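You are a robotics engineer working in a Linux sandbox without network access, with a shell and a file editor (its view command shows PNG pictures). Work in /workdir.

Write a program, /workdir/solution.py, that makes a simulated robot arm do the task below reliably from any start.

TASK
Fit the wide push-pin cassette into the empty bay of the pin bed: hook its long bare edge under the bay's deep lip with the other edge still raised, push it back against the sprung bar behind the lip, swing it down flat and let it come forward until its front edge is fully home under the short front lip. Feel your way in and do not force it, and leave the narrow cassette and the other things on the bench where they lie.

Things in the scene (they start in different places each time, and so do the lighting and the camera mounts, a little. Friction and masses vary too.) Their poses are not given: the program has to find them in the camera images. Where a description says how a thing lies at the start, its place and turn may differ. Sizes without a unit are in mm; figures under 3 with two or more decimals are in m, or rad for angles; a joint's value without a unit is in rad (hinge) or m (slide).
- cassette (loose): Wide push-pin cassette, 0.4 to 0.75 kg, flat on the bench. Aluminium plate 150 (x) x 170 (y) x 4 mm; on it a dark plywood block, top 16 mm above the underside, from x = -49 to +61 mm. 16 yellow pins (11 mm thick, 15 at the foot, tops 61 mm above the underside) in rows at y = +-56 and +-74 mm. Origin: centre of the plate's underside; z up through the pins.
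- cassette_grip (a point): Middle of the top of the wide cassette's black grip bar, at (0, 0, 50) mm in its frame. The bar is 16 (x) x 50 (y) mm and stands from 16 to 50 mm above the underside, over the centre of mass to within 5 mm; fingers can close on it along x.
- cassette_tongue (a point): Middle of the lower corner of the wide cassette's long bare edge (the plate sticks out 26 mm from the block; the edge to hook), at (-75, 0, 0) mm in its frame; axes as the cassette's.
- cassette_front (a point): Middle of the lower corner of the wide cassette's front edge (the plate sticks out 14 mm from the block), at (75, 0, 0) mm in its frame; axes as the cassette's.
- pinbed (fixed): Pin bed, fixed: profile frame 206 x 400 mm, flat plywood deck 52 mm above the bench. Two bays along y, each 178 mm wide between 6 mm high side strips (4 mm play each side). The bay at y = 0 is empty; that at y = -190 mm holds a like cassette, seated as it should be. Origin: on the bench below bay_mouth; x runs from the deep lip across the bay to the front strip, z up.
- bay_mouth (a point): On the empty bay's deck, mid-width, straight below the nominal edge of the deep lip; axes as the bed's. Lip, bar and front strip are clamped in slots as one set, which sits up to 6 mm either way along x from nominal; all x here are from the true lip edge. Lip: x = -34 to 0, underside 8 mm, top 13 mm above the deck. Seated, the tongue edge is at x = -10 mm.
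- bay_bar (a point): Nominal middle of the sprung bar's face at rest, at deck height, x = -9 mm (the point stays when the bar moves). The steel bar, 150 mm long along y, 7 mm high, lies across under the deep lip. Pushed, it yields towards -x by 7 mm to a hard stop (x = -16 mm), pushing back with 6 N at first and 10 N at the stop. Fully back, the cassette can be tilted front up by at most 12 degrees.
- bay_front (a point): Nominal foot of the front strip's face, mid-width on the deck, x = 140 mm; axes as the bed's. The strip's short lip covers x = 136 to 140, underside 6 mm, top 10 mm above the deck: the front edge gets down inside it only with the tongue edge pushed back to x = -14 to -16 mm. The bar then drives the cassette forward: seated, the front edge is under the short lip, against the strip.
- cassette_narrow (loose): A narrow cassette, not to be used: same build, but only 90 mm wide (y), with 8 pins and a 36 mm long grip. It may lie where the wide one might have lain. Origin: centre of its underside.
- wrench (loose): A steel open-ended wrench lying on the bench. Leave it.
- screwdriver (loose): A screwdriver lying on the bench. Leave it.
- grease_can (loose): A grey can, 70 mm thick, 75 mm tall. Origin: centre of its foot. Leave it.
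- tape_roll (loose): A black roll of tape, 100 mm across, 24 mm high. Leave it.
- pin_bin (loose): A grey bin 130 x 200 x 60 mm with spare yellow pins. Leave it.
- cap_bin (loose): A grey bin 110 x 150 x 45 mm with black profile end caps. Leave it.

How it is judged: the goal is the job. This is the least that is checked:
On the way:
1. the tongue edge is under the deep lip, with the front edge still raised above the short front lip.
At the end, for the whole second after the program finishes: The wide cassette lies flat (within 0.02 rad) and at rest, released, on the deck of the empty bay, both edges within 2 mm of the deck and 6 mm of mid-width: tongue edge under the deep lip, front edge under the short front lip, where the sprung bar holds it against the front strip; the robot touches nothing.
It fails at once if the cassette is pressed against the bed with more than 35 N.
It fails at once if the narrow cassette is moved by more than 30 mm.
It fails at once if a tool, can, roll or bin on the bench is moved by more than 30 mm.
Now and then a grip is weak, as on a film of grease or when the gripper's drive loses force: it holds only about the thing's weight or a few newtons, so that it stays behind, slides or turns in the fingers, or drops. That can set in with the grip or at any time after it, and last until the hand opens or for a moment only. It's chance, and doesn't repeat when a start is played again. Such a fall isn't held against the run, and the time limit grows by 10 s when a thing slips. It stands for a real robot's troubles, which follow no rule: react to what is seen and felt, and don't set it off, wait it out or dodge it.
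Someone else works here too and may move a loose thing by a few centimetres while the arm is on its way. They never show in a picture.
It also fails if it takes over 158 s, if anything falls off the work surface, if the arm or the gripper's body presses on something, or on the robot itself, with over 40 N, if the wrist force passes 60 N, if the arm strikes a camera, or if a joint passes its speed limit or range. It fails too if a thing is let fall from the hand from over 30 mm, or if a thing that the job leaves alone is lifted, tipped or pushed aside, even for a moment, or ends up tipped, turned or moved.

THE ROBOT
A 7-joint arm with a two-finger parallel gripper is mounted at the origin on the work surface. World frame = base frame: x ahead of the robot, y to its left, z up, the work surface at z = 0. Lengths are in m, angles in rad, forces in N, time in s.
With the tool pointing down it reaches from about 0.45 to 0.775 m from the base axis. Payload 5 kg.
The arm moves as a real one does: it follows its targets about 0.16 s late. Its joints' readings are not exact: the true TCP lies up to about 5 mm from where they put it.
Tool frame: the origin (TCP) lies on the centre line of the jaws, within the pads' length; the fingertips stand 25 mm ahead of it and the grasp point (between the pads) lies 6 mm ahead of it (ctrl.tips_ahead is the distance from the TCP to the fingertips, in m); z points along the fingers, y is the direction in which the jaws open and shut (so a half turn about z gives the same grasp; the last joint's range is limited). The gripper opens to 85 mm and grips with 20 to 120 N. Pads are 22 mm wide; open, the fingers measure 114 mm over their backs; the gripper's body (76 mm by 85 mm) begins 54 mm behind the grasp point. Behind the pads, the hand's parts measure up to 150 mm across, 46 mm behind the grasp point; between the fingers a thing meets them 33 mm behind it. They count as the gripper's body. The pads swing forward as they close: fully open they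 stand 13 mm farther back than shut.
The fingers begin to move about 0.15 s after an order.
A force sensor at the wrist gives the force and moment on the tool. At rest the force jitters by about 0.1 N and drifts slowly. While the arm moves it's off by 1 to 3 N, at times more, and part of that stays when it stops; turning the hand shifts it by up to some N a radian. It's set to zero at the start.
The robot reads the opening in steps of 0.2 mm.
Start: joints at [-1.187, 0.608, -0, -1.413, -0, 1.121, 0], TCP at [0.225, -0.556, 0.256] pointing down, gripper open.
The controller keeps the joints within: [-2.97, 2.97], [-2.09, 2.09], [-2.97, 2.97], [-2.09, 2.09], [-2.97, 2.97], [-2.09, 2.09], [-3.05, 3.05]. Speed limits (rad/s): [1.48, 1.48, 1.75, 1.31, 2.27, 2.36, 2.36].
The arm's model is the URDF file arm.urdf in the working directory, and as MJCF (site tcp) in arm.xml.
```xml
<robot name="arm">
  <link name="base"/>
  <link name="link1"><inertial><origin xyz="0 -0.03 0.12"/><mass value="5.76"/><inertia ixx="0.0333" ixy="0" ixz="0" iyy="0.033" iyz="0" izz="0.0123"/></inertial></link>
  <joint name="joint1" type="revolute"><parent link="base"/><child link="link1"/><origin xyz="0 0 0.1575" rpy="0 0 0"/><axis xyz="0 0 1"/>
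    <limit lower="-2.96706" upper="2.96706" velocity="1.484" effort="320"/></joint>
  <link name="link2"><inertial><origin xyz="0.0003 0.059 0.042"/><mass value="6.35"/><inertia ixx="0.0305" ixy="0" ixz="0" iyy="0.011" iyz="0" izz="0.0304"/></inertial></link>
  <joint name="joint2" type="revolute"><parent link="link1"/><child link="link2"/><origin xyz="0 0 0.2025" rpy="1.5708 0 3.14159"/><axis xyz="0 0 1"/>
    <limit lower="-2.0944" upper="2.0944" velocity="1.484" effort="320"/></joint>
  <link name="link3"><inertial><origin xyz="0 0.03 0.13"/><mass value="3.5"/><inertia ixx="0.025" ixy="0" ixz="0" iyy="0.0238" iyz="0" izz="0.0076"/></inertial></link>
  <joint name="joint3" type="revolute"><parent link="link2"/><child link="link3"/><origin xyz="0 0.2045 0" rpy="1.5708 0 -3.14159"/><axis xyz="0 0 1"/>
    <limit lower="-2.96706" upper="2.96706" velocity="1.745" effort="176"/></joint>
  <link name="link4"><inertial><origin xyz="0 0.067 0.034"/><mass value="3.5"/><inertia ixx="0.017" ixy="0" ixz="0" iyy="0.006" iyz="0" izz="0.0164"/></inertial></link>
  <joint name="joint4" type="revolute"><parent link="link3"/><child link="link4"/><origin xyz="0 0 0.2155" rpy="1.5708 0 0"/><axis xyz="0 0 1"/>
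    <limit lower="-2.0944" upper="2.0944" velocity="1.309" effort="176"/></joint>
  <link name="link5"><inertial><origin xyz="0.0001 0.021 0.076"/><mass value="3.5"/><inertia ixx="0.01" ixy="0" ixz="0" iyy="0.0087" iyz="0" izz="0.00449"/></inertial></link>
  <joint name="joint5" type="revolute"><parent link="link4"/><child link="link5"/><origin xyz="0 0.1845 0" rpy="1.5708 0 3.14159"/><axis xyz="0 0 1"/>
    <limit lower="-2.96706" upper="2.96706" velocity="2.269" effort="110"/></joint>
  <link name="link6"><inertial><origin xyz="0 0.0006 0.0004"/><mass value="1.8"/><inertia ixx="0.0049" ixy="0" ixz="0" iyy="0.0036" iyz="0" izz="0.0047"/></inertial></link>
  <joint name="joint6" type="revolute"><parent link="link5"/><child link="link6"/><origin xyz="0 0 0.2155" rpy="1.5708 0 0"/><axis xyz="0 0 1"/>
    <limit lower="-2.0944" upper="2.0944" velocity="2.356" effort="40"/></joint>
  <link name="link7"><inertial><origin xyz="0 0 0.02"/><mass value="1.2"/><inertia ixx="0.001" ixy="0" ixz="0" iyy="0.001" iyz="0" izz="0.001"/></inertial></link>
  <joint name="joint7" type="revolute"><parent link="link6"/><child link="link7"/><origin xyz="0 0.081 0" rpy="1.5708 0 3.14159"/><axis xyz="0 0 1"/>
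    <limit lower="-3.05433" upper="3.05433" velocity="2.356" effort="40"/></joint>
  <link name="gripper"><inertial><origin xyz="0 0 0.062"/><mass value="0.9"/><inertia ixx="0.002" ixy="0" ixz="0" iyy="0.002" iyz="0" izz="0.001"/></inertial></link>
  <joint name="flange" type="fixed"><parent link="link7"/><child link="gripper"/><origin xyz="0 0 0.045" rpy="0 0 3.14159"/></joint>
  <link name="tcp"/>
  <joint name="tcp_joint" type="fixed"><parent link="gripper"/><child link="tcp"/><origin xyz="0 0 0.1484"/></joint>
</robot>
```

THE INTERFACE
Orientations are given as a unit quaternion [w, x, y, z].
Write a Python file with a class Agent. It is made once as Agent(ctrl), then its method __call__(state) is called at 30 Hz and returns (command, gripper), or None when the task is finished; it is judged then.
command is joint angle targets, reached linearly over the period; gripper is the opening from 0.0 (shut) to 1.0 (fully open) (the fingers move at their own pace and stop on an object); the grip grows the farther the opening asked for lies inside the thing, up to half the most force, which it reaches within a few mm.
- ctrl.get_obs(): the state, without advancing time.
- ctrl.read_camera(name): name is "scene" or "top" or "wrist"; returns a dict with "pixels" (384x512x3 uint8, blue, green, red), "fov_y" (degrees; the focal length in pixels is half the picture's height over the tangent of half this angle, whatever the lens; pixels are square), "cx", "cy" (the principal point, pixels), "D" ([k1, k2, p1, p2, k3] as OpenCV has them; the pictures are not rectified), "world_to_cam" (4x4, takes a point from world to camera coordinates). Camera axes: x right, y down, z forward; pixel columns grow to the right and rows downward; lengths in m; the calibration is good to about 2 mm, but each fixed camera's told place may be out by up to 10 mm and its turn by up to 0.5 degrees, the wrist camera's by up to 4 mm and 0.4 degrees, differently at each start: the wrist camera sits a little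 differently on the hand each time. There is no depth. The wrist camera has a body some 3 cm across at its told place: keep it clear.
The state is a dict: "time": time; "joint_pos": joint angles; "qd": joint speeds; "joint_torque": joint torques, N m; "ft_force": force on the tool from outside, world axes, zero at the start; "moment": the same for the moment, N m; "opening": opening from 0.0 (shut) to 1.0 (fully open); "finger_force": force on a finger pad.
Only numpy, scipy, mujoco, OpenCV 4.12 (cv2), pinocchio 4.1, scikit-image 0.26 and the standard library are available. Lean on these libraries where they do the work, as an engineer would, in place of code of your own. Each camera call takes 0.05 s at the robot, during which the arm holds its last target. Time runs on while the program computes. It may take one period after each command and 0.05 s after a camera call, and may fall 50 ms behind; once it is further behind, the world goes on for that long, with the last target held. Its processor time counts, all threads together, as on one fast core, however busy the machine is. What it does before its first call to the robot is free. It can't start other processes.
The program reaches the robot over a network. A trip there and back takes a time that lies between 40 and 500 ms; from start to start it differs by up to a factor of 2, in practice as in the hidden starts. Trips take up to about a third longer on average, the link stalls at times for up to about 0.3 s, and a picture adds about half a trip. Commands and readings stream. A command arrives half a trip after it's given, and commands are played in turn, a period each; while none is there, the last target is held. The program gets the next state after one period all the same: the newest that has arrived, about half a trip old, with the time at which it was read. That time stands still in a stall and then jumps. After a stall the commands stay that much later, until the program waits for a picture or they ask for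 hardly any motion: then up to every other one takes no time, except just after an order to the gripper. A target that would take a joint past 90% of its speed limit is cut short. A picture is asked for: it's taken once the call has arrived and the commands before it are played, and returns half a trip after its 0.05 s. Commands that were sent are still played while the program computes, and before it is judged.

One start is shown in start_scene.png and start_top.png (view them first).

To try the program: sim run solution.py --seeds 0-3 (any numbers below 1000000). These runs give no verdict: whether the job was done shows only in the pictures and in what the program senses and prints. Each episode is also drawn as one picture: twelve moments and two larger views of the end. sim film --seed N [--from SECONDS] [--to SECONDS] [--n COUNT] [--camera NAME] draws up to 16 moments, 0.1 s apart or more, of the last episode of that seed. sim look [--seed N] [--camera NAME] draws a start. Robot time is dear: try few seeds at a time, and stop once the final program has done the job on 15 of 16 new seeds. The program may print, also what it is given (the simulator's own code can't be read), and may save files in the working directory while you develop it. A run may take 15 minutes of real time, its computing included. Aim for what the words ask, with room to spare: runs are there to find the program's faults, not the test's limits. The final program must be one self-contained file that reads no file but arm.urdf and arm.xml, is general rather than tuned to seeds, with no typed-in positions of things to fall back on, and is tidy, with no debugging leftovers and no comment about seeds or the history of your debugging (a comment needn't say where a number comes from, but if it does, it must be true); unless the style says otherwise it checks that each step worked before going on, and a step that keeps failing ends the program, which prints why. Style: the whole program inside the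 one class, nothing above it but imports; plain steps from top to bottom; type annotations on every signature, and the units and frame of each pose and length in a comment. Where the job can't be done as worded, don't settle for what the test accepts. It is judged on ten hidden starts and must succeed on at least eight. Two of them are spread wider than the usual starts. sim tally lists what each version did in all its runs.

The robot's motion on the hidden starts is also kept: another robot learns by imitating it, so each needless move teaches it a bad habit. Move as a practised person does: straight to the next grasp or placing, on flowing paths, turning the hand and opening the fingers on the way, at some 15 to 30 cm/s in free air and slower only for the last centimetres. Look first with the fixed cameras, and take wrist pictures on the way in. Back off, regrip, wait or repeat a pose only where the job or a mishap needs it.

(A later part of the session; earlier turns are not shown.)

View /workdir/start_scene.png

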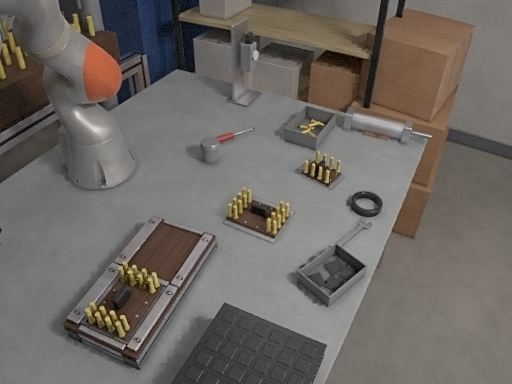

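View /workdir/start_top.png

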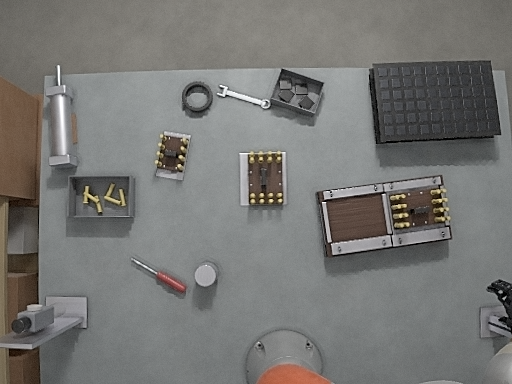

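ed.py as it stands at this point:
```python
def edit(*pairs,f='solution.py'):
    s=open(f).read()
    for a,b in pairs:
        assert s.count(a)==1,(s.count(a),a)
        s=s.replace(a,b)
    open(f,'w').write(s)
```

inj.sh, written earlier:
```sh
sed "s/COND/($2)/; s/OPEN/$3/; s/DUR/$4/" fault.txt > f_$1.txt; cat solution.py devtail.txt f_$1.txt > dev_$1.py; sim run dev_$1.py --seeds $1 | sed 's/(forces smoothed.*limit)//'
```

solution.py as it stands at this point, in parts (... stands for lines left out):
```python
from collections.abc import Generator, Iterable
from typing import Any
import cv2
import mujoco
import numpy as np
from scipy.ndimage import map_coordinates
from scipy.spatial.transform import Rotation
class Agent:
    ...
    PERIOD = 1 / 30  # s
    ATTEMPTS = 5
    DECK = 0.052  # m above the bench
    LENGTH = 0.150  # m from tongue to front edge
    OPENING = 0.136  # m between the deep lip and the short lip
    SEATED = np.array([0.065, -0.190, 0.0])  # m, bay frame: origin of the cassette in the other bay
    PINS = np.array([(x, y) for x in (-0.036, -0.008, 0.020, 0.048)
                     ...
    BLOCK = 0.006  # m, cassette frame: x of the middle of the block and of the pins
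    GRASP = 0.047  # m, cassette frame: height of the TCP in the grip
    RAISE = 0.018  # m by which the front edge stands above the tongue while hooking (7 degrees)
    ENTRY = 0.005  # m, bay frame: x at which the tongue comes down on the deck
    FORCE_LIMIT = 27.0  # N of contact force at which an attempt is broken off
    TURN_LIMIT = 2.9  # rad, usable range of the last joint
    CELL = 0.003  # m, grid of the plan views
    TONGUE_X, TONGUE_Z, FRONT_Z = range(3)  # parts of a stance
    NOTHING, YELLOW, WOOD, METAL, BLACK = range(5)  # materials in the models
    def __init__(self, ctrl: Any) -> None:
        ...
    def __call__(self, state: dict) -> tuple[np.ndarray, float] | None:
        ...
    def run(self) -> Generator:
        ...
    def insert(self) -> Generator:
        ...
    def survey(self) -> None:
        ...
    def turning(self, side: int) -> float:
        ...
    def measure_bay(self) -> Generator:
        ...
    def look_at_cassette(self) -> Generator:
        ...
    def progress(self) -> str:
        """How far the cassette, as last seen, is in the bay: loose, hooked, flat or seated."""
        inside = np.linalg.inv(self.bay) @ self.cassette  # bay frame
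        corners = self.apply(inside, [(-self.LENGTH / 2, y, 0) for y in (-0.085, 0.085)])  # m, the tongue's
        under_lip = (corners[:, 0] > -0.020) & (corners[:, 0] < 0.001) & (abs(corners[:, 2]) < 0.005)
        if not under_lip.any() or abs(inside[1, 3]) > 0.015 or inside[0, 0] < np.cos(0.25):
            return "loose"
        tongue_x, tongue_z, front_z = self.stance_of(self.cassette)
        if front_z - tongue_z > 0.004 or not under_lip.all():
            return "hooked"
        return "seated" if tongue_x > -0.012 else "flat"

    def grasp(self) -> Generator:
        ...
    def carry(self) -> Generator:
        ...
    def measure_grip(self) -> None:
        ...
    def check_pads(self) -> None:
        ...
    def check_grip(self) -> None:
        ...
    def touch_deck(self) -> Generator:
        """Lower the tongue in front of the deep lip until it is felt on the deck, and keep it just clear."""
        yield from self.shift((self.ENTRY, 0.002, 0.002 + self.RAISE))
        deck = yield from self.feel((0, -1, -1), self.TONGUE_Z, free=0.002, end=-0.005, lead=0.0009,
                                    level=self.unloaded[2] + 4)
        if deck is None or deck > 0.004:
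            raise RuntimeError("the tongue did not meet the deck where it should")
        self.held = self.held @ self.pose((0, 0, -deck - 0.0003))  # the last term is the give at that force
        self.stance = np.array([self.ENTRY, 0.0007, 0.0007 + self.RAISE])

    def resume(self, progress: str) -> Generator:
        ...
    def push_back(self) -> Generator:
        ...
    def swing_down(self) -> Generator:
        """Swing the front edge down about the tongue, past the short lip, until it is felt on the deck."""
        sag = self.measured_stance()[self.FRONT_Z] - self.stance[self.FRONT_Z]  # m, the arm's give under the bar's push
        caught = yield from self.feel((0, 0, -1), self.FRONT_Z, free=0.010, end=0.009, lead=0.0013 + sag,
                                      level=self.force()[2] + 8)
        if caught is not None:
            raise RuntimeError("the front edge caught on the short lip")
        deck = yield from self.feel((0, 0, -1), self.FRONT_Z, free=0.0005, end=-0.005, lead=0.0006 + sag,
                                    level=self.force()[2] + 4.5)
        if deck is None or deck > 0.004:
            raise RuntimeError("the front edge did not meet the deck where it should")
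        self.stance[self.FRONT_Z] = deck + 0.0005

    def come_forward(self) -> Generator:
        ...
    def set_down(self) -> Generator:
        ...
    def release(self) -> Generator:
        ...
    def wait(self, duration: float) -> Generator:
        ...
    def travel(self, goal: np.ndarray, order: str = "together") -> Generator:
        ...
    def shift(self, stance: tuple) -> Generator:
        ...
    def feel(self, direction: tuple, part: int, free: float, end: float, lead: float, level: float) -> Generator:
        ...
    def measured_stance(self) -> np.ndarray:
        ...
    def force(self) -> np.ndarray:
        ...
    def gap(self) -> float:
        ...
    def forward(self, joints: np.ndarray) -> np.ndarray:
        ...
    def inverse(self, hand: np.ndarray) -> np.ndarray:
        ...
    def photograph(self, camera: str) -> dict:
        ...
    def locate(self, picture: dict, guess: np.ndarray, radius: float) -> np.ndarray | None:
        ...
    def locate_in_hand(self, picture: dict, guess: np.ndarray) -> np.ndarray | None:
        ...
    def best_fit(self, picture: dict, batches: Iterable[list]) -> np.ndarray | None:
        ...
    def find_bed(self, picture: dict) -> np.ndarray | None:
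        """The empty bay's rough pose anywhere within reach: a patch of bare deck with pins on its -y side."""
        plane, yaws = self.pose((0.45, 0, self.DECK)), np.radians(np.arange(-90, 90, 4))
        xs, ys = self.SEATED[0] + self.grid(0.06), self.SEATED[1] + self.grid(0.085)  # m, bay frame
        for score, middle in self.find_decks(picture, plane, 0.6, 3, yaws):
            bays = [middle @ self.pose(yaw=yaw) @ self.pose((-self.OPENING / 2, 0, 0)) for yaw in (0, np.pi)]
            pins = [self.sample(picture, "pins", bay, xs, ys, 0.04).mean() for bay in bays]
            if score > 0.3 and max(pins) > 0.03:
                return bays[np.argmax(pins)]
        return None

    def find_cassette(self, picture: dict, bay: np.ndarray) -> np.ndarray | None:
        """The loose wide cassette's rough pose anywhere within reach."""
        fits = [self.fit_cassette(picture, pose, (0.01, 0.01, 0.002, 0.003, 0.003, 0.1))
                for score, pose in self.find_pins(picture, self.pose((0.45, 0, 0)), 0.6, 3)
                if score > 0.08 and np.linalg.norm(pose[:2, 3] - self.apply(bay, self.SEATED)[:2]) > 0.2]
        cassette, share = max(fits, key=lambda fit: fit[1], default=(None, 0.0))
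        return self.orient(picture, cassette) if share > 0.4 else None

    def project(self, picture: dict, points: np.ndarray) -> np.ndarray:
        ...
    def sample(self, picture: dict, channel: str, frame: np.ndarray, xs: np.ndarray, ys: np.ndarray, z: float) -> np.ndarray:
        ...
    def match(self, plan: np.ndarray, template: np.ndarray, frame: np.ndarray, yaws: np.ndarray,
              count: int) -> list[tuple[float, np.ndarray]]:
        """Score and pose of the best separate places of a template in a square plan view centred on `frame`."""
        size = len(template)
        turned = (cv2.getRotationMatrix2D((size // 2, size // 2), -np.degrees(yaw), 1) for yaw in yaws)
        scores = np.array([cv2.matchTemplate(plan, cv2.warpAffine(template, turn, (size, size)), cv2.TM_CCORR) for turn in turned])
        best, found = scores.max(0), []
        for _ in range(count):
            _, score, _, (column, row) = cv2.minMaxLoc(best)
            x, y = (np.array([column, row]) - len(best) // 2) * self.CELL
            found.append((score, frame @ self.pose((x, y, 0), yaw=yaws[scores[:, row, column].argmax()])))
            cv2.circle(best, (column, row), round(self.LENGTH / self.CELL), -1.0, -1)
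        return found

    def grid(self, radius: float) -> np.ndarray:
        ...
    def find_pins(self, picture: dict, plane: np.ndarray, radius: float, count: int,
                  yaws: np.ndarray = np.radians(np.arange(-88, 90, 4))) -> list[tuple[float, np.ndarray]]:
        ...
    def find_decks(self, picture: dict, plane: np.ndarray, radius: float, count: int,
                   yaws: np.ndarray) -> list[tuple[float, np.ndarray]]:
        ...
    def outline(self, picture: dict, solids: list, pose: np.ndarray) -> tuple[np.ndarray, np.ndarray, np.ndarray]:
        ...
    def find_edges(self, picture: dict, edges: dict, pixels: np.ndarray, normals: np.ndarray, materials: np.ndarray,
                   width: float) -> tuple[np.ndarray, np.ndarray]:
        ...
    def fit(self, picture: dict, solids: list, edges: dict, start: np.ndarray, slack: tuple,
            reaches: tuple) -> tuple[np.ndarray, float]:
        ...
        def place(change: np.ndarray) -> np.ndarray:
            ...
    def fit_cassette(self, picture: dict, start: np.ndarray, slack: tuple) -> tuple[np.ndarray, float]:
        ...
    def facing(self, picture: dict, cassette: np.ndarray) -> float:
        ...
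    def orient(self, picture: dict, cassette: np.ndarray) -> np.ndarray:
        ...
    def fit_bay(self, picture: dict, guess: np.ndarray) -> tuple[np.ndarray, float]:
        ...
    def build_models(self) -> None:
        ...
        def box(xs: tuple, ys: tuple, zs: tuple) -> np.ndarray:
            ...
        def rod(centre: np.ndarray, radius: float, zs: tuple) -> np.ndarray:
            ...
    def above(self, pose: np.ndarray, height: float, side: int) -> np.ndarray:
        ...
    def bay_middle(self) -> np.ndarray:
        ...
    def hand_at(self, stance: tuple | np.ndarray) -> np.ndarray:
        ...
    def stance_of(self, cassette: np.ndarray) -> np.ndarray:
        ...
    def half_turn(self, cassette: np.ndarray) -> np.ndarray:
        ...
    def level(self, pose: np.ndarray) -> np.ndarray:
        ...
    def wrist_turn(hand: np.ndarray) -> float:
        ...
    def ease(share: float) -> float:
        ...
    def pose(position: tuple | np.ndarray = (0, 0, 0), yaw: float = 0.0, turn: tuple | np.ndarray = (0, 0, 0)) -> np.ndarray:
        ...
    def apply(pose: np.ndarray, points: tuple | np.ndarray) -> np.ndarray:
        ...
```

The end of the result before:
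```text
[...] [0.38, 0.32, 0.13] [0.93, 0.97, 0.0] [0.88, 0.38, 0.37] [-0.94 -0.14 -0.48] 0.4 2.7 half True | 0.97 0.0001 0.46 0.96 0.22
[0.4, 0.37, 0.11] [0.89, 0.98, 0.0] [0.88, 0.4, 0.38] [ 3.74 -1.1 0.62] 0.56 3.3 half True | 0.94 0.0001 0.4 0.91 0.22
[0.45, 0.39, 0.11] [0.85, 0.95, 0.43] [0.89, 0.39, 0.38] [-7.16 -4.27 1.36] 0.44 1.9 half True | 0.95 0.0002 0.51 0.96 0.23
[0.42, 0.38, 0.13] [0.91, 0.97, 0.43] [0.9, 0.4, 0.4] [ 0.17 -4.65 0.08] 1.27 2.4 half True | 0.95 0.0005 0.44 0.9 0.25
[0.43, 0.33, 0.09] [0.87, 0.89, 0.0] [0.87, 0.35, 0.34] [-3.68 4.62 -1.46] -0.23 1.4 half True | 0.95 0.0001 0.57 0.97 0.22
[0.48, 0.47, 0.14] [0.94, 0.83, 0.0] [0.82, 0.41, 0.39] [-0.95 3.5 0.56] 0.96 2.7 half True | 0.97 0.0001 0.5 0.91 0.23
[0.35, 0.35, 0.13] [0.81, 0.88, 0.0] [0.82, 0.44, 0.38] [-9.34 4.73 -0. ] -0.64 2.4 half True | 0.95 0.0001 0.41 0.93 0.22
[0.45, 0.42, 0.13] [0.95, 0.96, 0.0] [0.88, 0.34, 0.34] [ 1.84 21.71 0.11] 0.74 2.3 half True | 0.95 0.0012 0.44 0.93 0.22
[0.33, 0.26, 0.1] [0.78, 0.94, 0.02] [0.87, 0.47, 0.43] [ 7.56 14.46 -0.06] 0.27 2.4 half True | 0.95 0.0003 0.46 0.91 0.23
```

```bash
cd /workdir; python - <<'E'
from ed import edit
edit(('score > 0.3 and max(pins)','score > 0.5 and max(pins)'),('if share > 0.4 else None','if share > 0.5 else None'))
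E
awk 'length>120{print FNR": "$0}' solution.py
Y="s.apply(np.linalg.inv(s.bay),s.hand[:3,3])[1]"
(sh inj.sh 34 "s.tag=='carry' and $Y<0.25" 0.21 12 &
sh inj.sh 35 "s.tag=='carry' and $Y<0.20" 0.21 12 > o35 &
sh inj.sh 36 "s.tag=='push_back' and s.stance[0]<-0.012" 0.5 30 >o36 &
sh inj.sh 37 "s.tag=='carry' and $Y<0.2" 0.19 5 >o37 ; wait); cat o35 o36 o37
```

```text
237:         """Take up a cassette whose tongue is under the deep lip already; if it is not flat yet, raise its front again."""
311:         (radius, bearing), (goal_radius, goal_bearing) = ((np.hypot(*p[:2, 3]), np.arctan2(p[1, 3], p[0, 3])) for p in (start, goal))
404:         picture.update(yellow=green - blue, red=red - green, bright=(blue + green + red) / 3, pins=pins, wood=wood, usable=usable)
409:         """The loose cassette's pose within `radius` (m) of a guess: lying as guessed, flat on bench or bed, or leaning."""
465:         return focal * ray * (1 + picture["D"][0] * spread + picture["D"][1] * spread ** 2) + (picture["cx"], picture["cy"])
467:     def sample(self, picture: dict, channel: str, frame: np.ndarray, xs: np.ndarray, ys: np.ndarray, z: float) -> np.ndarray:
478:         scores = np.array([cv2.matchTemplate(plan, cv2.warpAffine(template, turn, (size, size)), cv2.TM_CCORR) for turn in turned])
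501:         return [(score, pose @ self.pose((-self.BLOCK, 0, 0))) for score, pose in self.match(upright, template, plane, yaws, count)]
651:         tongue, front = self.apply(np.linalg.inv(self.bay) @ cassette, [(-self.LENGTH / 2, 0, 0), (self.LENGTH / 2, 0, 0)])
673:     def pose(position: tuple | np.ndarray = (0, 0, 0), yaw: float = 0.0, turn: tuple | np.ndarray = (0, 0, 0)) -> np.ndarray:
seed 34: ran (33.74 s, 0.47 s of it while the program computed)
  peaks : {'wrist_N': 16.82, 'joint_speed': 0.56}
  printed:
    4.4 bay [514.74, -250.55, 50.87, 0.02, 0.01, 9.22] side -1
    7.6 cas [477.99, 195.76, -0.16, -0.02, 0.46, -43.06] moved [3.7 4.2 0. ] loose [-10.6 -50.6 -51.8] 446.4 
    12.0 s: the grip bar is no longer between the pads.
    14.6 cas [581.9, -24.35, -1.82, 0.42, 1.25, -12.01] moved [ -16.5  100.5 -109.5] loose [ 32.7 -51.1 -54.3] 212.5 
    19.5 held change [1.66, -1.43, 1.4, -0.56, 0.0, 0.11]
    20.9 touch_deck felt 1.45 [0.3 0.9 5. ]
    23.4 push_back felt -15.49 [13.1  1.5  1. ]
    28.1 swing_down felt -1.95 [7.1 2.3 5.7]
    30.1 come_forward felt -9.78 [0.4 1.4 3.3]
    32.2 cas [578.32, -239.97, 52.32, 0.15, 1.03, 9.28] moved [-0.8  0.1  1.8] seated [-10.5   2.8   0.1] 0.3 
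    The cassette is seated.
    data/run_479453a1.pkl shares [0.97, 0.0, 0.96, 0.94, 0.9, 0.91, 0.93] {'set_down': 2.7, 'touch_deck': 4.0, 'push_back': 12.8, 'swing_down': 17.2, 'come_forward': 14.6}
seed 34 drawn, picture: /workdir/pics/film_42_34.png
1 run
seed 35: ran (38.48 s, 1.72 s of it while the program computed)
  peaks : {'wrist_N': 19.34, 'joint_speed': 0.65}; upsets: ['cassette was moved 22 mm at 7.3 s']
  printed:
    5.0 bay [377.8, -215.22, 47.55, 0.06, 0.01, 9.9] side -1
    8.8 cas [503.07, 373.74, -2.96, -0.07, 0.27, 33.37] moved [  3.7 -26.2  -3.1] loose [155.9 -50.7 -51.4] 558.6 
    14.3 s: the grip bar is no longer between the pads.
    17.2 cas [552.25, -1.5, 27.54, 1.87, 22.86, 18.07] moved [ 27.5  80.  -76.9] loose [140.2   9.  -49.3] 180.5 
    23.7 held change [-0.81, -2.45, 1.33, -4.07, 0.01, 0.16]
    26.1 touch_deck felt 0.80 [ 0.6 -0.8  5.2]
    28.8 push_back felt -15.63 [13.2  2.3  4.9]
    32.7 swing_down felt -0.50 [7.8 0.3 9.5]
    34.6 come_forward felt -10.54 [ 0.6 -2.1  3.9]
    36.8 cas [441.32, -204.46, 48.58, 0.07, 0.38, 9.82] moved [ 0.  -0.3  0.7] seated [-10.6   1.5   0.6] -0.3 
    The cassette is seated.
    data/run_b07334e0.pkl shares [0.93, 0.01, 0.95, 0.93, 0.1, 0.08, 0.07, 0.08, 0.41, 0.45, 0.19, 0.16, 0.18, 0.19, 0.06, 0.06, 0.52, 0.52, 0.48, 0.51, 0.87, 0.91, 0.91] {'set_down': 1.8, 'touch_deck': 3.8, 'push_back': 13.7, 'swing_down': 21.0, 'come_forward': 16.0}
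seed 35 drawn, picture: /workdir/pics/film_40_35.png
1 run
seed 36: ran (35.87 s, 0.42 s of it while the program computed)
  peaks : {'wrist_N': 19.42, 'joint_speed': 0.43}
  printed:
    4.1 bay [359.84, -330.17, 48.42, -0.03, 0.01, -2.72] side -1
    8.7 cas [403.02, 306.85, -2.18, -0.43, 0.35, 40.05] moved [ 3.4 -2.1 -2.2] loose [-42.2 -49.8 -50.7] 638.4 
    15.4 held change [-1.41, 0.82, -0.74, 0.14, -0.0, 0.0]
    17.6 touch_deck felt 0.71 [0.2 1.3 4.8]
    19.9 s: the grip bar is no longer between the pads.
    22.2 cas [425.53, -333.58, 54.65, -0.06, -3.59, -2.75] moved [ 3.3 -0.4 -3.6] hooked [-9.1  1.5 10.9] -0.3 
    25.4 held change [0.27, 0.26, -0.85, -0.16, -0.0, -0.02]
    26.9 push_back felt -15.75 [13.2  2.1 -6.1]
    29.9 swing_down felt 0.18 [7.3 2.4 1.3]
    32.1 come_forward felt -10.11 [ 0.5  0.7 -1.8]
    34.2 cas [424.15, -333.57, 49.59, -0.06, 0.39, -2.76] moved [-0.5 -0.3  0.2] seated [-10.6   1.7   0.7] -0.3 
    The cassette is seated.
    data/run_aea60534.pkl shares [0.95, 0.0, 0.93, 0.96, 0.92, 0.93, 0.9, 0.9] {'touch_deck': 3.8, 'push_back': 14.5, 'set_down': 6.3, 'resume': 9.8, 'swing_down': 19.9, 'come_forward': 9.5}
seed 36 drawn, picture: /workdir/pics/film_41_36.png
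1 run
seed 37: ran (34.7 s, 1.61 s of it while the program computed)
  peaks : {'wrist_N': 19.69, 'joint_speed': 0.82}
  printed:
    4.1 bay [448.66, -323.77, 47.62, -0.01, 0.02, 4.02] side -1
    7.4 cas [487.65, 130.56, -3.14, -0.32, 0.22, -48.49] moved [-6.  -4.6 -3. ] loose [ 25.1 -50.4 -50.9] 450.5 
    11.8 s: the grip bar is no longer between the pads.
    14.4 cas [566.72, -147.2, 30.37, -24.25, 0.65, -18.98] moved [  9.8  26.4 -74. ] loose [ 61.1 -16.3 -18. ] 167.9 
    20.5 held change [1.0, -2.27, 0.76, -0.37, 0.0, 0.02]
    21.9 touch_deck felt 1.81 [0.9 2.2 5. ]
    24.2 push_back felt -14.94 [13.4  1.9  1.3]
    29.0 swing_down felt -1.43 [7.7 2.9 6.2]
    31.0 come_forward felt -9.74 [1.  1.3 2.6]
    33.1 cas [513.12, -319.41, 49.53, -0.1, 0.87, 4.08] moved [-0.6 -0.2  2. ] seated [-10.4   3.    0.8] -0.2 
    The cassette is seated.
    data/run_d0f6b7ea.pkl shares [0.98, 0.94, 0.94, 0.15, 0.15, 0.14, 0.17, 0.38, 0.38, 0.28, 0.37, 0.17, 0.16, 0.08, 0.08, 0.85, 0.89, 0.94] {'set_down': 3.2, 'touch_deck': 2.9, 'push_back': 13.4, 'swing_down': 19.4, 'come_forward': 11.8}
seed 37 drawn, picture: /workdir/pics/film_39_37.png
1 run
```

```bash
cd /workdir; python - <<'E'
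from ed import edit
edit(
('(abs(corners[:, 2]) < 0.005)','(abs(corners[:, 2]) < 0.008)'),
('if front_z - tongue_z > 0.004 or not under_lip.all():','if front_z - tongue_z > 0.004 or not under_lip.all() or abs(inside[2, 1]) > 0.025:'),
('(self.ENTRY, 0.002, 0.002 + self.RAISE)','(self.ENTRY, 0.0025, 0.0025 + self.RAISE)'),
('free=0.002, end=-0.005','free=0.0022, end=-0.005'),
('deck is None or deck > 0.004:\n            raise RuntimeError("the tongue','deck is None or deck > 0.005:\n            raise RuntimeError("the tongue'),
('is under the deep lip already; if it is not flat yet, raise its front again.','is under the deep lip already; unless it is flat, raise its front again.'),
('''        (radius, bearing), (goal_radius, goal_bearing) = ((np.hypot(*p[:2, 3]), np.arctan2(p[1, 3], p[0, 3])) for p in (start, goal))
''','''        radius, bearing = np.hypot(*start[:2, 3]), np.arctan2(start[1, 3], start[0, 3])  # m, rad about the base
        goal_radius, goal_bearing = np.hypot(*goal[:2, 3]), np.arctan2(goal[1, 3], goal[0, 3])
'''),
('''bright=(blue + green + red) / 3, pins=pins, wood=wood, usable=usable)''','''bright=(blue + green + red) / 3,
                       pins=pins, wood=wood, usable=usable)'''),
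('a guess: lying as guessed, flat on bench or bed, or leaning.','a guess: as guessed, flat on bench or bed, or leaning.'),
('''        return focal * ray * (1 + picture["D"][0] * spread + picture["D"][1] * spread ** 2) + (picture["cx"], picture["cy"])''',
'''        distortion = 1 + picture["D"][0] * spread + picture["D"][1] * spread ** 2
        return focal * ray * distortion + (picture["cx"], picture["cy"])'''),
('ys: np.ndarray, z: float) -> np.ndarray:','ys: np.ndarray,\n               z: float) -> np.ndarray:'),
('''        turned = (cv2.getRotationMatrix2D((size // 2, size // 2), -np.degrees(yaw), 1) for yaw in yaws)
        scores = np.array([cv2.matchTemplate(plan, cv2.warpAffine(template, turn, (size, size)), cv2.TM_CCORR) for turn in turned])''',
'''        turns = (cv2.getRotationMatrix2D((size // 2, size // 2), -np.degrees(yaw), 1) for yaw in yaws)
        scores = np.array([cv2.matchTemplate(plan, cv2.warpAffine(template, turn, (size, size)), cv2.TM_CCORR)
                           for turn in turns])'''),
('''        return [(score, pose @ self.pose((-self.BLOCK, 0, 0))) for score, pose in self.match(upright, template, plane, yaws, count)]''',
'''        matches = self.match(upright, template, plane, yaws, count)
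        return [(score, pose @ self.pose((-self.BLOCK, 0, 0))) for score, pose in matches]'''),
('''        tongue, front = self.apply(np.linalg.inv(self.bay) @ cassette, [(-self.LENGTH / 2, 0, 0), (self.LENGTH / 2, 0, 0)])''',
'''        edges = [(-self.LENGTH / 2, 0, 0), (self.LENGTH / 2, 0, 0)]  # m, cassette frame
        tongue, front = self.apply(np.linalg.inv(self.bay) @ cassette, edges)'''),
('yaw: float = 0.0, turn: tuple','yaw: float = 0.0,\n             turn: tuple'),
)
E
cat solution.py
```

```text
from collections.abc import Generator, Iterable
from typing import Any

import cv2
import mujoco
import numpy as np
from scipy.ndimage import map_coordinates
from scipy.spatial.transform import Rotation


class Agent:
    """Hooks the wide cassette into the empty bay of the pin bed.

    Units are m, rad, N and s. A pose is a 4x4 matrix, in the world frame unless it is said otherwise.
    Hand frame: the TCP's. Cassette frame: centre of the underside, x from tongue to front edge, z up.
    Bay frame: on the deck at mid-width below the true edge of the deep lip, x towards the front strip, z up.
    A stance is the cassette's place in the bay frame: (x of the tongue, z of the tongue, z of the front edge), m.
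    Steps are generators that yield one hand pose per period and raise RuntimeError when their check fails.
    """

    PERIOD = 1 / 30  # s
    ATTEMPTS = 5
    DECK = 0.052  # m above the bench
    LENGTH = 0.150  # m from tongue to front edge
    OPENING = 0.136  # m between the deep lip and the short lip
    SEATED = np.array([0.065, -0.190, 0.0])  # m, bay frame: origin of the cassette in the other bay
    PINS = np.array([(x, y) for x in (-0.036, -0.008, 0.020, 0.048)
                     for y in (-0.074, -0.056, 0.056, 0.074)])  # m, cassette frame
    BLOCK = 0.006  # m, cassette frame: x of the middle of the block and of the pins
    GRASP = 0.047  # m, cassette frame: height of the TCP in the grip
    RAISE = 0.018  # m by which the front edge stands above the tongue while hooking (7 degrees)
    ENTRY = 0.005  # m, bay frame: x at which the tongue comes down on the deck
    FORCE_LIMIT = 27.0  # N of contact force at which an attempt is broken off
    TURN_LIMIT = 2.9  # rad, usable range of the last joint
    CELL = 0.003  # m, grid of the plan views
    TONGUE_X, TONGUE_Z, FRONT_Z = range(3)  # parts of a stance
    NOTHING, YELLOW, WOOD, METAL, BLACK = range(5)  # materials in the models

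    def __init__(self, ctrl: Any) -> None:
        cv2.setNumThreads(1)
        self.ctrl = ctrl
        self.model = mujoco.MjModel.from_xml_path("arm.xml")
        self.data = mujoco.MjData(self.model)
        self.build_models()
        self.state = ctrl.get_obs()
        self.joints = np.array(self.state["joint_pos"])  # rad, last command
        self.hand = self.hand_before = self.forward(self.joints)  # commanded pose, now and a period ago
        self.gripper = 1.0
        self.holding = False
        self.side = 1  # the wrist camera is on the cassette's +y (1) or -y (-1) side
        self.mount = np.eye(4)  # pose of the hand in the wrist camera's frame
        self.bay = np.eye(4)  # pose of the bay
        self.cassette = np.eye(4)  # pose at which the cassette was last known to lie
        self.held = np.eye(4)  # pose of the gripped cassette in the hand frame
        self.jaw_centre = 0.0  # m, hand frame: y at which the wrist camera sees a gripped bar
        self.stance = np.zeros(3)  # as commanded
        self.unloaded = np.zeros(3)  # N, bay frame: force reading without contact
        self.steps = self.run()

    def __call__(self, state: dict) -> tuple[np.ndarray, float] | None:
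        self.state = state
        try:
            hand = next(self.steps)
        except StopIteration:
            return None
        except RuntimeError as reason:
            print(f"Giving up: {reason}.")
            return None
        self.hand_before, self.hand = self.hand, hand
        self.joints = self.inverse(hand)
        return self.joints, self.gripper

    # ----------------------------------------------------------------- the job

    def run(self) -> Generator:
        """The whole job. After a mishap, let go, look, and go on from wherever the cassette lies."""
        self.survey()
        yield from self.measure_bay()
        yield from self.look_at_cassette()
        for _ in range(self.ATTEMPTS):
            try:
                for hand in self.insert():
                    yield hand
                    self.check_pads()
            except RuntimeError as mishap:
                print(f"{self.state['time']:.1f} s: {mishap}.")
                yield from self.set_down()
            yield from self.release()
            yield from self.look_at_cassette()
            if self.progress() == "seated":
                print("The cassette is seated.")
                return
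        raise RuntimeError(f"the cassette is not seated after {self.ATTEMPTS} attempts")

    def insert(self) -> Generator:
        """One attempt, from the grasp to the front edge being home; steps that are done already are left out."""
        progress = self.progress()
        yield from self.grasp()
        if progress == "loose":
            yield from self.carry()
            yield from self.touch_deck()
        else:
            yield from self.resume(progress)
        self.check_grip()
        if progress in ("loose", "hooked"):
            yield from self.push_back()
            yield from self.swing_down()
        yield from self.come_forward()

    def survey(self) -> None:
        """Find bay and cassette roughly in the top picture, and choose the grasp with the least wrist turning."""
        self.mount = self.ctrl.read_camera("wrist")["world_to_cam"] @ self.hand
        for _ in range(3):
            picture = self.photograph("top")
            bay = self.find_bed(picture)
            cassette = None if bay is None else self.find_cassette(picture, bay)
            if cassette is not None:
                break
        else:
            raise RuntimeError("the top camera does not show both the bed and the wide cassette")
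        self.bay, self.cassette = bay, cassette
        self.side = min((1, -1), key=self.turning)

    def turning(self, side: int) -> float:
        """How far the wrist turns (rad) on the way bay, cassette, bay with the camera on this side."""
        at_bay = self.wrist_turn(self.above(self.bay_middle(), 0, side))
        at_cassette = self.wrist_turn(self.above(self.cassette, 0, side))
        if max(abs(at_bay), abs(at_cassette)) > self.TURN_LIMIT - 0.15:
            return np.inf
        return abs(at_bay) + 2 * abs(at_cassette - at_bay)

    def measure_bay(self) -> Generator:
        """Picture the bay in passing, the hand turned as for the insertion so that the camera's errors cancel."""
        for _ in range(3):
            yield from self.travel(self.above(self.bay_middle(), 0.145, self.side))  # m above the deck
            bay, share = self.fit_bay(self.photograph("wrist"), self.bay)
            if share > 0.7 and np.linalg.norm(bay[:3, 3] - self.bay[:3, 3]) < 0.04:
                self.bay = bay
                return
            self.bay = self.level(bay)
        raise RuntimeError("the wrist camera cannot make out the empty bay")

    def look_at_cassette(self) -> Generator:
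        """Measure the cassette from above the place where it should be; from higher up if it is not found there."""
        fallen = self.cassette[2, 3] > self.DECK + 0.02
        for height, radius in ((0.14, 0.13 if fallen else 0.06), (0.22, 0.15), (0.30, 0.22)):  # m above, m around it
            height = min(height, 0.31 - self.cassette[2, 3])
            yield from self.travel(self.above(self.level(self.cassette), height, self.side), "up first")
            picture = self.photograph("wrist")
            found = self.locate(picture, self.cassette, radius)
            if found is not None:
                self.cassette = self.orient(picture, found)
                return
        raise RuntimeError("the wrist camera cannot find the wide cassette")

    def progress(self) -> str:
        """How far the cassette, as last seen, is in the bay: loose, hooked, flat or seated."""
        inside = np.linalg.inv(self.bay) @ self.cassette  # bay frame
        corners = self.apply(inside, [(-self.LENGTH / 2, y, 0) for y in (-0.085, 0.085)])  # m, the tongue's
        under_lip = (corners[:, 0] > -0.020) & (corners[:, 0] < 0.001) & (abs(corners[:, 2]) < 0.008)
        if not under_lip.any() or abs(inside[1, 3]) > 0.015 or inside[0, 0] < np.cos(0.25):
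            return "loose"
        tongue_x, tongue_z, front_z = self.stance_of(self.cassette)
        if front_z - tongue_z > 0.004 or not under_lip.all() or abs(inside[2, 1]) > 0.025:
            return "hooked"
        return "seated" if tongue_x > -0.012 else "flat"

    def grasp(self) -> Generator:
        """Come down around the grip bar and close on it."""
        if abs(self.wrist_turn(self.above(self.cassette, 0, self.side))) > self.TURN_LIMIT:
            self.side = -self.side
            if self.cassette[2, 3] < self.DECK / 2:
                yield from self.measure_bay()
            yield from self.look_at_cassette()
        goal = self.above(self.cassette, self.GRASP, self.side) @ self.pose((0, -self.jaw_centre, 0))
        self.held = np.linalg.inv(goal) @ self.cassette
        for hand in self.travel(goal, "down last"):
            if np.linalg.norm(hand[:3, 3] - goal[:3, 3]) < 0.010:
                self.gripper = 0.0
            yield hand
        for _ in range(round(2.5 / self.PERIOD)):
            yield self.hand
            if self.gap() > 0.04:
                self.unloaded = self.force()
            if self.state["finger_force"] > 30 and 0.012 < self.gap() < 0.018:
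                self.holding = True
                return
        raise RuntimeError("the fingers did not close firmly on the grip bar")

    def carry(self) -> Generator:
        """Lift the cassette over the clutter, bring it above the bay front up, and see how it sits in the hand."""
        inside = np.linalg.inv(self.bay) @ self.cassette  # bay frame
        over_pins = inside[1, 3] < -0.01 or (inside[1, 3] < 0.15 and inside[0, 0] < np.cos(0.3))
        height = 0.075 if over_pins else 0.048  # m, bay frame: z of the tongue; higher past the seated cassette
        yield from self.travel(self.hand_at((self.ENTRY, height, height + self.RAISE)), "up first")
        self.measure_grip()
        self.unloaded = self.force()

    def measure_grip(self) -> None:
        """Measure the cassette's pose in the hand."""
        picture = self.photograph("wrist")
        hand = np.linalg.inv(picture["world_to_cam"]) @ self.mount
        self.check_pads()
        found = self.locate_in_hand(picture, hand @ self.held)
        if found is None:
            raise RuntimeError("the cassette is not seen where the hand should hold it")
        seen = np.linalg.inv(hand) @ found  # hand frame
        self.jaw_centre = np.clip(self.apply(seen, (0, 0, self.GRASP))[1], -0.005, 0.005)
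        # The flat pads fix the pitch; what is seen of it is the camera's own tilt, and is taken out about the tongue.
        tongue = self.pose((-self.LENGTH / 2, 0, 0))
        pitch = self.pose(turn=(0, -np.arctan(seen[1, 2] / seen[1, 0]), 0))
        self.held = seen @ tongue @ pitch @ np.linalg.inv(tongue)

    def check_pads(self) -> None:
        """Make sure that the pads are still as far apart as the grip bar is thick."""
        if self.holding and not 0.011 < self.gap() < 0.019:
            self.holding = False
            raise RuntimeError("the grip bar is no longer between the pads")

    def check_grip(self) -> None:
        """Make sure that the pads still have enough of the bar, as last measured, to push with."""
        hand = np.linalg.inv(self.held)  # cassette frame
        if hand[2, 3] > self.GRASP + 0.012 or abs(hand[1, 3]) > 0.02 or -hand[2, 2] < np.cos(0.12):
            raise RuntimeError("the cassette has slid or turned too far in the fingers")

    def touch_deck(self) -> Generator:
        """Lower the tongue in front of the deep lip until it is felt on the deck, and keep it just clear."""
        yield from self.shift((self.ENTRY, 0.0025, 0.0025 + self.RAISE))
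        deck = yield from self.feel((0, -1, -1), self.TONGUE_Z, free=0.0022, end=-0.005, lead=0.0009,
                                    level=self.unloaded[2] + 4)
        if deck is None or deck > 0.005:
            raise RuntimeError("the tongue did not meet the deck where it should")
        self.held = self.held @ self.pose((0, 0, -deck - 0.0003))  # the last term is the give at that force
        self.stance = np.array([self.ENTRY, 0.0007, 0.0007 + self.RAISE])

    def resume(self, progress: str) -> Generator:
        """Take up a cassette whose tongue is under the deep lip already; unless it is flat, raise its front again."""
        self.measure_grip()
        self.stance = self.stance_of(self.hand @ self.held)
        if progress == "hooked":
            tongue_z = min(self.stance[self.TONGUE_Z], 0.0015) + 0.0005
            yield from self.shift((self.stance[self.TONGUE_X], tongue_z, tongue_z + self.RAISE))

    def push_back(self) -> Generator:
        """Slide the tongue under the deep lip and press the sprung bar back until its stop is just felt."""
        early = yield from self.feel((-1, 0, 0), self.TONGUE_X, free=0.0, end=0.0, lead=0.0035,
                                     level=self.unloaded[0] + 13)
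        stop = yield from self.feel((-1, 0, 0), self.TONGUE_X, free=-0.0145, end=-0.021, lead=0.0024,
                                    level=self.unloaded[0] + 13)
        if early is not None or stop is None or stop > -0.0135:
            raise RuntimeError("the sprung bar's stop was not felt where it should be")
        self.stance[self.TONGUE_X] = stop - 0.0006

    def swing_down(self) -> Generator:
        """Swing the front edge down about the tongue, past the short lip, until it is felt on the deck."""
        sag = self.measured_stance()[self.FRONT_Z] - self.stance[self.FRONT_Z]  # m, the arm's give under the bar's push
        caught = yield from self.feel((0, 0, -1), self.FRONT_Z, free=0.010, end=0.009, lead=0.0013 + sag,
                                      level=self.force()[2] + 8)
        if caught is not None:
            raise RuntimeError("the front edge caught on the short lip")
        deck = yield from self.feel((0, 0, -1), self.FRONT_Z, free=0.0005, end=-0.005, lead=0.0006 + sag,
                                    level=self.force()[2] + 4.5)
        if deck is None or deck > 0.004:
            raise RuntimeError("the front edge did not meet the deck where it should")
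        self.stance[self.FRONT_Z] = deck + 0.0005

    def come_forward(self) -> Generator:
        """Give way to the sprung bar until the front strip takes its push off the hand."""
        early = yield from self.feel((1, 0, 0), self.TONGUE_X, free=-0.0125, end=-0.0135, lead=0.0010,
                                     level=self.unloaded[0] - 12)
        home = yield from self.feel((1, 0, 0), self.TONGUE_X, free=-0.0115, end=-0.006, lead=0.0010,
                                    level=self.unloaded[0] + 1)
        if early is not None or home is None:
            raise RuntimeError("the front strip was not felt where it should be")
        self.stance[self.TONGUE_X] = home
        yield self.hand_at(self.stance)

    def set_down(self) -> Generator:
< truncated lines 279-466 >
...ure["fov_y"]) / 2)
        distortion = 1 + picture["D"][0] * spread + picture["D"][1] * spread ** 2
        return focal * ray * distortion + (picture["cx"], picture["cy"])

    def sample(self, picture: dict, channel: str, frame: np.ndarray, xs: np.ndarray, ys: np.ndarray,
               z: float) -> np.ndarray:
        """A channel seen on the grid xs, ys at height z (m, in `frame`); rows run along y."""
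        x, y = np.meshgrid(xs, ys)
        pixels = self.project(picture, self.apply(frame, np.stack([x, y, np.full_like(x, z)], -1)))
        return cv2.remap(picture[channel], pixels.astype(np.float32), None, cv2.INTER_LINEAR)

    def match(self, plan: np.ndarray, template: np.ndarray, frame: np.ndarray, yaws: np.ndarray,
              count: int) -> list[tuple[float, np.ndarray]]:
        """Score and pose of the best separate places of a template in a square plan view centred on `frame`."""
        size = len(template)
        turns = (cv2.getRotationMatrix2D((size // 2, size // 2), -np.degrees(yaw), 1) for yaw in yaws)
        scores = np.array([cv2.matchTemplate(plan, cv2.warpAffine(template, turn, (size, size)), cv2.TM_CCORR)
                           for turn in turns])
        best, found = scores.max(0), []
        for _ in range(count):
            _, score, _, (column, row) = cv2.minMaxLoc(best)
            x, y = (np.array([column, row]) - len(best) // 2) * self.CELL
            found.append((score, frame @ self.pose((x, y, 0), yaw=yaws[scores[:, row, column].argmax()])))
            cv2.circle(best, (column, row), round(self.LENGTH / self.CELL), -1.0, -1)
        return found

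    def grid(self, radius: float) -> np.ndarray:
        """Coordinates (m) of a plan view's cells out to a radius (m) on either side of its centre."""
        cells = round(radius / self.CELL)
        return np.arange(-cells, cells + 1) * self.CELL

    def find_pins(self, picture: dict, plane: np.ndarray, radius: float, count: int,
                  yaws: np.ndarray = np.radians(np.arange(-88, 90, 4))) -> list[tuple[float, np.ndarray]]:
        """Score and pose, up to a half turn, of wide cassettes on the xy plane of a pose, within `radius` (m) of it."""
        axis = self.grid(radius + 0.105)
        upright = np.min([self.sample(picture, "pins", plane, axis, axis, z) for z in (0.025, 0.041, 0.057)], 0)
        x, y = np.meshgrid(self.grid(0.105), self.grid(0.105))
        pins = sum(np.exp(-((x + self.BLOCK - px) ** 2 + (y - py) ** 2) / 0.006 ** 2) for px, py in self.PINS)
        block = (abs(x) < 0.06) & (abs(y) < 0.085)
        template = (pins / pins.sum() - block / block.sum()).astype(np.float32)
        matches = self.match(upright, template, plane, yaws, count)
        return [(score, pose @ self.pose((-self.BLOCK, 0, 0))) for score, pose in matches]

    def find_decks(self, picture: dict, plane: np.ndarray, radius: float, count: int,
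                   yaws: np.ndarray) -> list[tuple[float, np.ndarray]]:
        """Score and centre pose of bay-sized patches of wood on the xy plane of a pose, within `radius` (m) of it."""
        axis = self.grid(radius + 0.135)
        x, y = np.meshgrid(self.grid(0.135), self.grid(0.135))  # m, about the patch's centre
        deck = (abs(x) < self.OPENING / 2) & (abs(y) < 0.089)
        rim = (abs(x) < self.OPENING / 2 + 0.02) & (abs(y) < 0.101) & ~deck
        template = (deck / deck.sum() - rim / rim.sum()).astype(np.float32)
        return self.match(self.sample(picture, "wood", plane, axis, axis, 0.008), template, plane, yaws, count)

    def outline(self, picture: dict, solids: list, pose: np.ndarray) -> tuple[np.ndarray, np.ndarray, np.ndarray]:
        """A model's visible outline: points (m, model frame), outward image normals, materials inside and outside."""
        eye = np.linalg.inv(picture["world_to_cam"] @ pose)[:3, 3]  # m, model frame
        low = [solid for solid in solids if solid[1][:, 2].max() < 0.03]
        tall = [solid for solid in solids if solid[1][:, 2].max() >= 0.03]
        painted = low + sorted(tall, key=lambda solid: -np.linalg.norm(solid[1].mean(0) - eye))
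        labels, ends, owners = np.zeros(picture["usable"].shape, np.uint8), [], []
        for label, (_, corners) in enumerate(painted, 1):
            pixels = self.project(picture, self.apply(pose, corners))
            hull = cv2.convexHull(pixels.astype(np.float32), returnPoints=False)[:, 0]
            cv2.fillConvexPoly(labels, np.round(pixels[hull] * 16).astype(np.int32), label, shift=4)
            ends.append(np.stack([corners[hull], corners[np.roll(hull, -1)]], 1))
            owners.append(np.full(len(hull), label))
        ends, owners = np.concatenate(ends), np.concatenate(owners)
        counts = np.ceil(np.linalg.norm(ends[:, 1] - ends[:, 0], axis=1) / 0.004).astype(int)  # a point every 4 mm
        shares = np.concatenate([(np.arange(count) + 0.5) / count for count in counts])[:, None]
        ends, owners = np.repeat(ends, counts, 0), np.repeat(owners, counts)
        points = ends[:, 0] + shares * (ends[:, 1] - ends[:, 0])
        along = np.diff(self.project(picture, self.apply(pose, ends)), axis=1)[:, 0]
        normals = along[:, ::-1] * (1, -1) / (np.linalg.norm(along, axis=1, keepdims=True) + 1e-9)
        pixels = self.project(picture, self.apply(pose, points))
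        inside, near, far = (map_coordinates(labels, (pixels + k * normals).T[::-1], order=0) for k in (-1.5, 1.5, 4))
        material = np.array([self.NOTHING] + [solid[0] for solid in painted])
        keep = (inside == owners) & (material[near] == material[far]) & (material[near] != material[owners])
        keep &= map_coordinates(picture["usable"], pixels.T[::-1], order=0) > 0
        return points[keep], normals[keep], np.stack([material[owners], material[near]], 1)[keep]

    def find_edges(self, picture: dict, edges: dict, pixels: np.ndarray, normals: np.ndarray, materials: np.ndarray,
                   width: float) -> tuple[np.ndarray, np.ndarray]:
        """Offset (pixels) of the strongest edge along each normal within `width` (pixels), and whether there is one."""
        offsets = np.arange(-width - 0.5, width + 0.6, 0.25)
        lines = (pixels[:, None] + offsets[:, None] * normals[:, None]).astype(np.float32)
        steps = np.zeros((len(pixels), len(offsets) - 4))
        for pair, (channel, least) in edges.items():
            profile = cv2.remap(picture[channel], lines, None, cv2.INTER_CUBIC, borderMode=cv2.BORDER_REPLICATE)
            rows = (materials == pair).all(1)
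            steps[rows] = (profile[rows, 4:] - profile[rows, :-4]) / least
        peak = steps.argmax(1)
        return offsets[2:-2][peak], (steps.max(1) > 1) & (peak > 0) & (peak < steps.shape[1] - 1)

    def fit(self, picture: dict, solids: list, edges: dict, start: np.ndarray, slack: tuple,
            reaches: tuple) -> tuple[np.ndarray, float]:
        """Refine a model's pose until its outline lies on the picture's edges; also the share of it that does.

        edges: (material inside, material outside) -> (channel, least outward step in grey levels per pixel).
        slack: how far the pose may be from `start` (m along, rad about the model's axes).
        reaches: how far to search (m) in each round.
        """
        def place(change: np.ndarray) -> np.ndarray:
            return start @ self.pose(change[:3], turn=change[3:])

        change, stiffness, share = np.zeros(6), np.diag(1 / np.square(slack)), 0.0
        for reach in reaches:
            points, normals, materials = self.outline(picture, solids, place(change))
            wanted = np.array([tuple(pair) in edges for pair in materials], bool)
            points, normals, materials = points[wanted], normals[wanted], materials[wanted]
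            depth = (picture["world_to_cam"] @ place(change))[2, 3]
            if len(points) < 50 or depth < 0.05:
                return start, 0.0
            pixels = self.project(picture, self.apply(place(change), points))
            width = max(2.0, reach / depth * len(picture["usable"]))
            offsets, hit = self.find_edges(picture, edges, pixels, normals, materials, width)
            targets = (pixels * normals).sum(1) + offsets
            for _ in range(5):  # Gauss-Newton with Cauchy weights
                trials = np.array([self.apply(place(change + 1e-5 * nudge), points) for nudge in np.eye(7, 6, -1)])
                across = (self.project(picture, trials) * normals).sum(-1)
                misfit, jacobian = targets - across[0], (across[1:] - across[0]) / 1e-5
                weighted = jacobian * hit / (1 + (misfit / (width / 4)) ** 2) / 4
                change += np.linalg.solve(weighted @ jacobian.T + stiffness, weighted @ misfit - stiffness @ change)
            share = float(np.mean(hit & (abs(misfit) < max(1.2, 0.4 * width))))
        return place(change), share

    def fit_cassette(self, picture: dict, start: np.ndarray, slack: tuple) -> tuple[np.ndarray, float]:
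        """The cassette's pose from its pins and its block, and the share of their outline found."""
        edges = {(self.YELLOW, other): ("yellow", -2.5) for other in (self.NOTHING, self.WOOD, self.METAL, self.BLACK)}
        edges[self.WOOD, self.METAL] = ("bright", 5.0)
        return self.fit(picture, self.cassette_solids, edges, start, slack, (0.005, 0.003, 0.0015))

    def facing(self, picture: dict, cassette: np.ndarray) -> float:
        """Evidence that the plate's edges and the grip bar are where this cassette pose puts them."""
        across, along, evidence = np.linspace(-0.004, 0.004, 9), np.linspace(-0.04, 0.04, 41), 0.0  # m, cassette frame
        for x in (-self.LENGTH / 2, self.LENGTH / 2):
            profile = self.sample(picture, "bright", cassette, x + across, along, 0.003).mean(0)
            evidence += min(abs(profile[3:] - profile[:-3]).max() / 20, 1.0)
        bar = self.sample(picture, "red", cassette, np.linspace(-0.007, 0.007, 15), along[12:-12], 0.045)
        return evidence - bar.mean() / 5

    def orient(self, picture: dict, cassette: np.ndarray) -> np.ndarray:
        """Of the two cassette poses that pins and block allow, the one with the tongue on the right side."""
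        return max(cassette, self.half_turn(cassette), key=lambda pose: self.facing(picture, pose))

    def fit_bay(self, picture: dict, guess: np.ndarray) -> tuple[np.ndarray, float]:
        """The empty bay's pose from a wrist picture, and the share of its strips' outline found."""
        middle = self.pose((self.OPENING / 2, 0, 0))  # bay frame
        _, found = self.find_decks(picture, guess @ middle, 0.1, 1, np.radians(np.arange(-8, 9, 2)))[0]
        return self.fit(picture, self.bay_solids, {(self.METAL, self.WOOD): ("bright", -6.0)},
                        found @ np.linalg.inv(middle), (0.01, 0.01, 0.004, 0.004, 0.004, 0.05), (0.007, 0.004, 0.002))

    # ---------------------------------------------------------------- geometry

    def build_models(self) -> None:
        """Convex solids (material, corners in m) of the cassette and of the bay, each in its own frame."""
        def box(xs: tuple, ys: tuple, zs: tuple) -> np.ndarray:
            return np.array([(x, y, z) for x in xs for y in ys for z in zs])

        def rod(centre: np.ndarray, radius: float, zs: tuple) -> np.ndarray:
            return np.array([(centre[0] + radius * np.cos(a), centre[1] + radius * np.sin(a), z)
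                             for a in np.arange(12) * np.pi / 6 for z in zs])

        self.cassette_solids = [
            (self.METAL, box((-0.075, 0.075), (-0.085, 0.085), (0, 0.004))),
            (self.WOOD, box((-0.049, 0.061), (-0.083, 0.083), (0.004, 0.016))),
            (self.BLACK, box((-0.008, 0.008), (-0.025, 0.025), (0.016, 0.050))),
            *[(self.YELLOW, rod(pin, 0.0076, (0.016, 0.020))) for pin in self.PINS],
            *[(self.YELLOW, rod(pin, 0.0056, (0.020, 0.061))) for pin in self.PINS]]
        self.bay_solids = [
            (self.WOOD, box((-0.030, 0.155), (-0.100, 0.095), (-0.001, 0))),
            (self.METAL, box((0.010, 0.118), (-0.101, -0.089), (0.006,))),
            (self.METAL, box((0.010, 0.118), (0.089, 0.101), (0.006,))),
            (self.METAL, box((-0.034, 0), (-0.093, 0.093), (0.013,))),
            (self.METAL, box((0.136, 0.160), (-0.093, 0.093), (0.010,)))]

    def above(self, pose: np.ndarray, height: float, side: int) -> np.ndarray:
        """The hand pointing down the z axis of a pose from a height (m), jaws along its x, camera on its `side`."""
        return pose @ self.pose((0, 0, height), yaw=side * np.pi / 2) @ self.pose(turn=(np.pi, 0, 0))

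    def bay_middle(self) -> np.ndarray:
        """The pose that the cassette has when it is seated."""
        return self.bay @ self.pose((self.SEATED[0], 0, 0))

    def hand_at(self, stance: tuple | np.ndarray) -> np.ndarray:
        """The hand pose that gives the held cassette a stance."""
        tongue_x, tongue_z, front_z = stance
        tongue = self.pose((tongue_x, 0, tongue_z), turn=(0, -np.arcsin((front_z - tongue_z) / self.LENGTH), 0))
        return self.bay @ tongue @ self.pose((self.LENGTH / 2, 0, 0)) @ np.linalg.inv(self.held)

    def stance_of(self, cassette: np.ndarray) -> np.ndarray:
        """The stance of a cassette at this pose."""
        edges = [(-self.LENGTH / 2, 0, 0), (self.LENGTH / 2, 0, 0)]  # m, cassette frame
        tongue, front = self.apply(np.linalg.inv(self.bay) @ cassette, edges)
        return np.array([tongue[0], tongue[2], front[2]])

    def half_turn(self, cassette: np.ndarray) -> np.ndarray:
        """The other cassette pose that puts pins and block in the same places."""
        return cassette @ self.pose((2 * self.BLOCK, 0, 0), yaw=np.pi)

    def level(self, pose: np.ndarray) -> np.ndarray:
        """A pose without its tilt."""
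        return self.pose(pose[:3, 3], yaw=np.arctan2(pose[1, 0], pose[0, 0]))

    @staticmethod
    def wrist_turn(hand: np.ndarray) -> float:
        """The last joint's angle (rad) for a hand pose that points about straight down."""
        return float(np.angle(complex(*hand[:2, 3]) / complex(*hand[:2, 0])))

    @staticmethod
    def ease(share: float) -> float:
        """The share of a move that is done after this share of its time."""
        return (1 - np.cos(np.pi * np.clip(share, 0, 1))) / 2

    @staticmethod
    def pose(position: tuple | np.ndarray = (0, 0, 0), yaw: float = 0.0,
             turn: tuple | np.ndarray = (0, 0, 0)) -> np.ndarray:
        """4x4 pose from a position (m) and either a yaw or a rotation vector (rad)."""
        result = np.eye(4)
        result[:3, :3], result[:3, 3] = cv2.Rodrigues(np.add(turn, (0.0, 0.0, yaw)))[0], position
        return result

    @staticmethod
    def apply(pose: np.ndarray, points: tuple | np.ndarray) -> np.ndarray:
        """Points (m) given in the frame `pose`, expressed in its parent frame."""
        return np.asarray(points) @ pose[:3, :3].T + pose[:3, 3]
```

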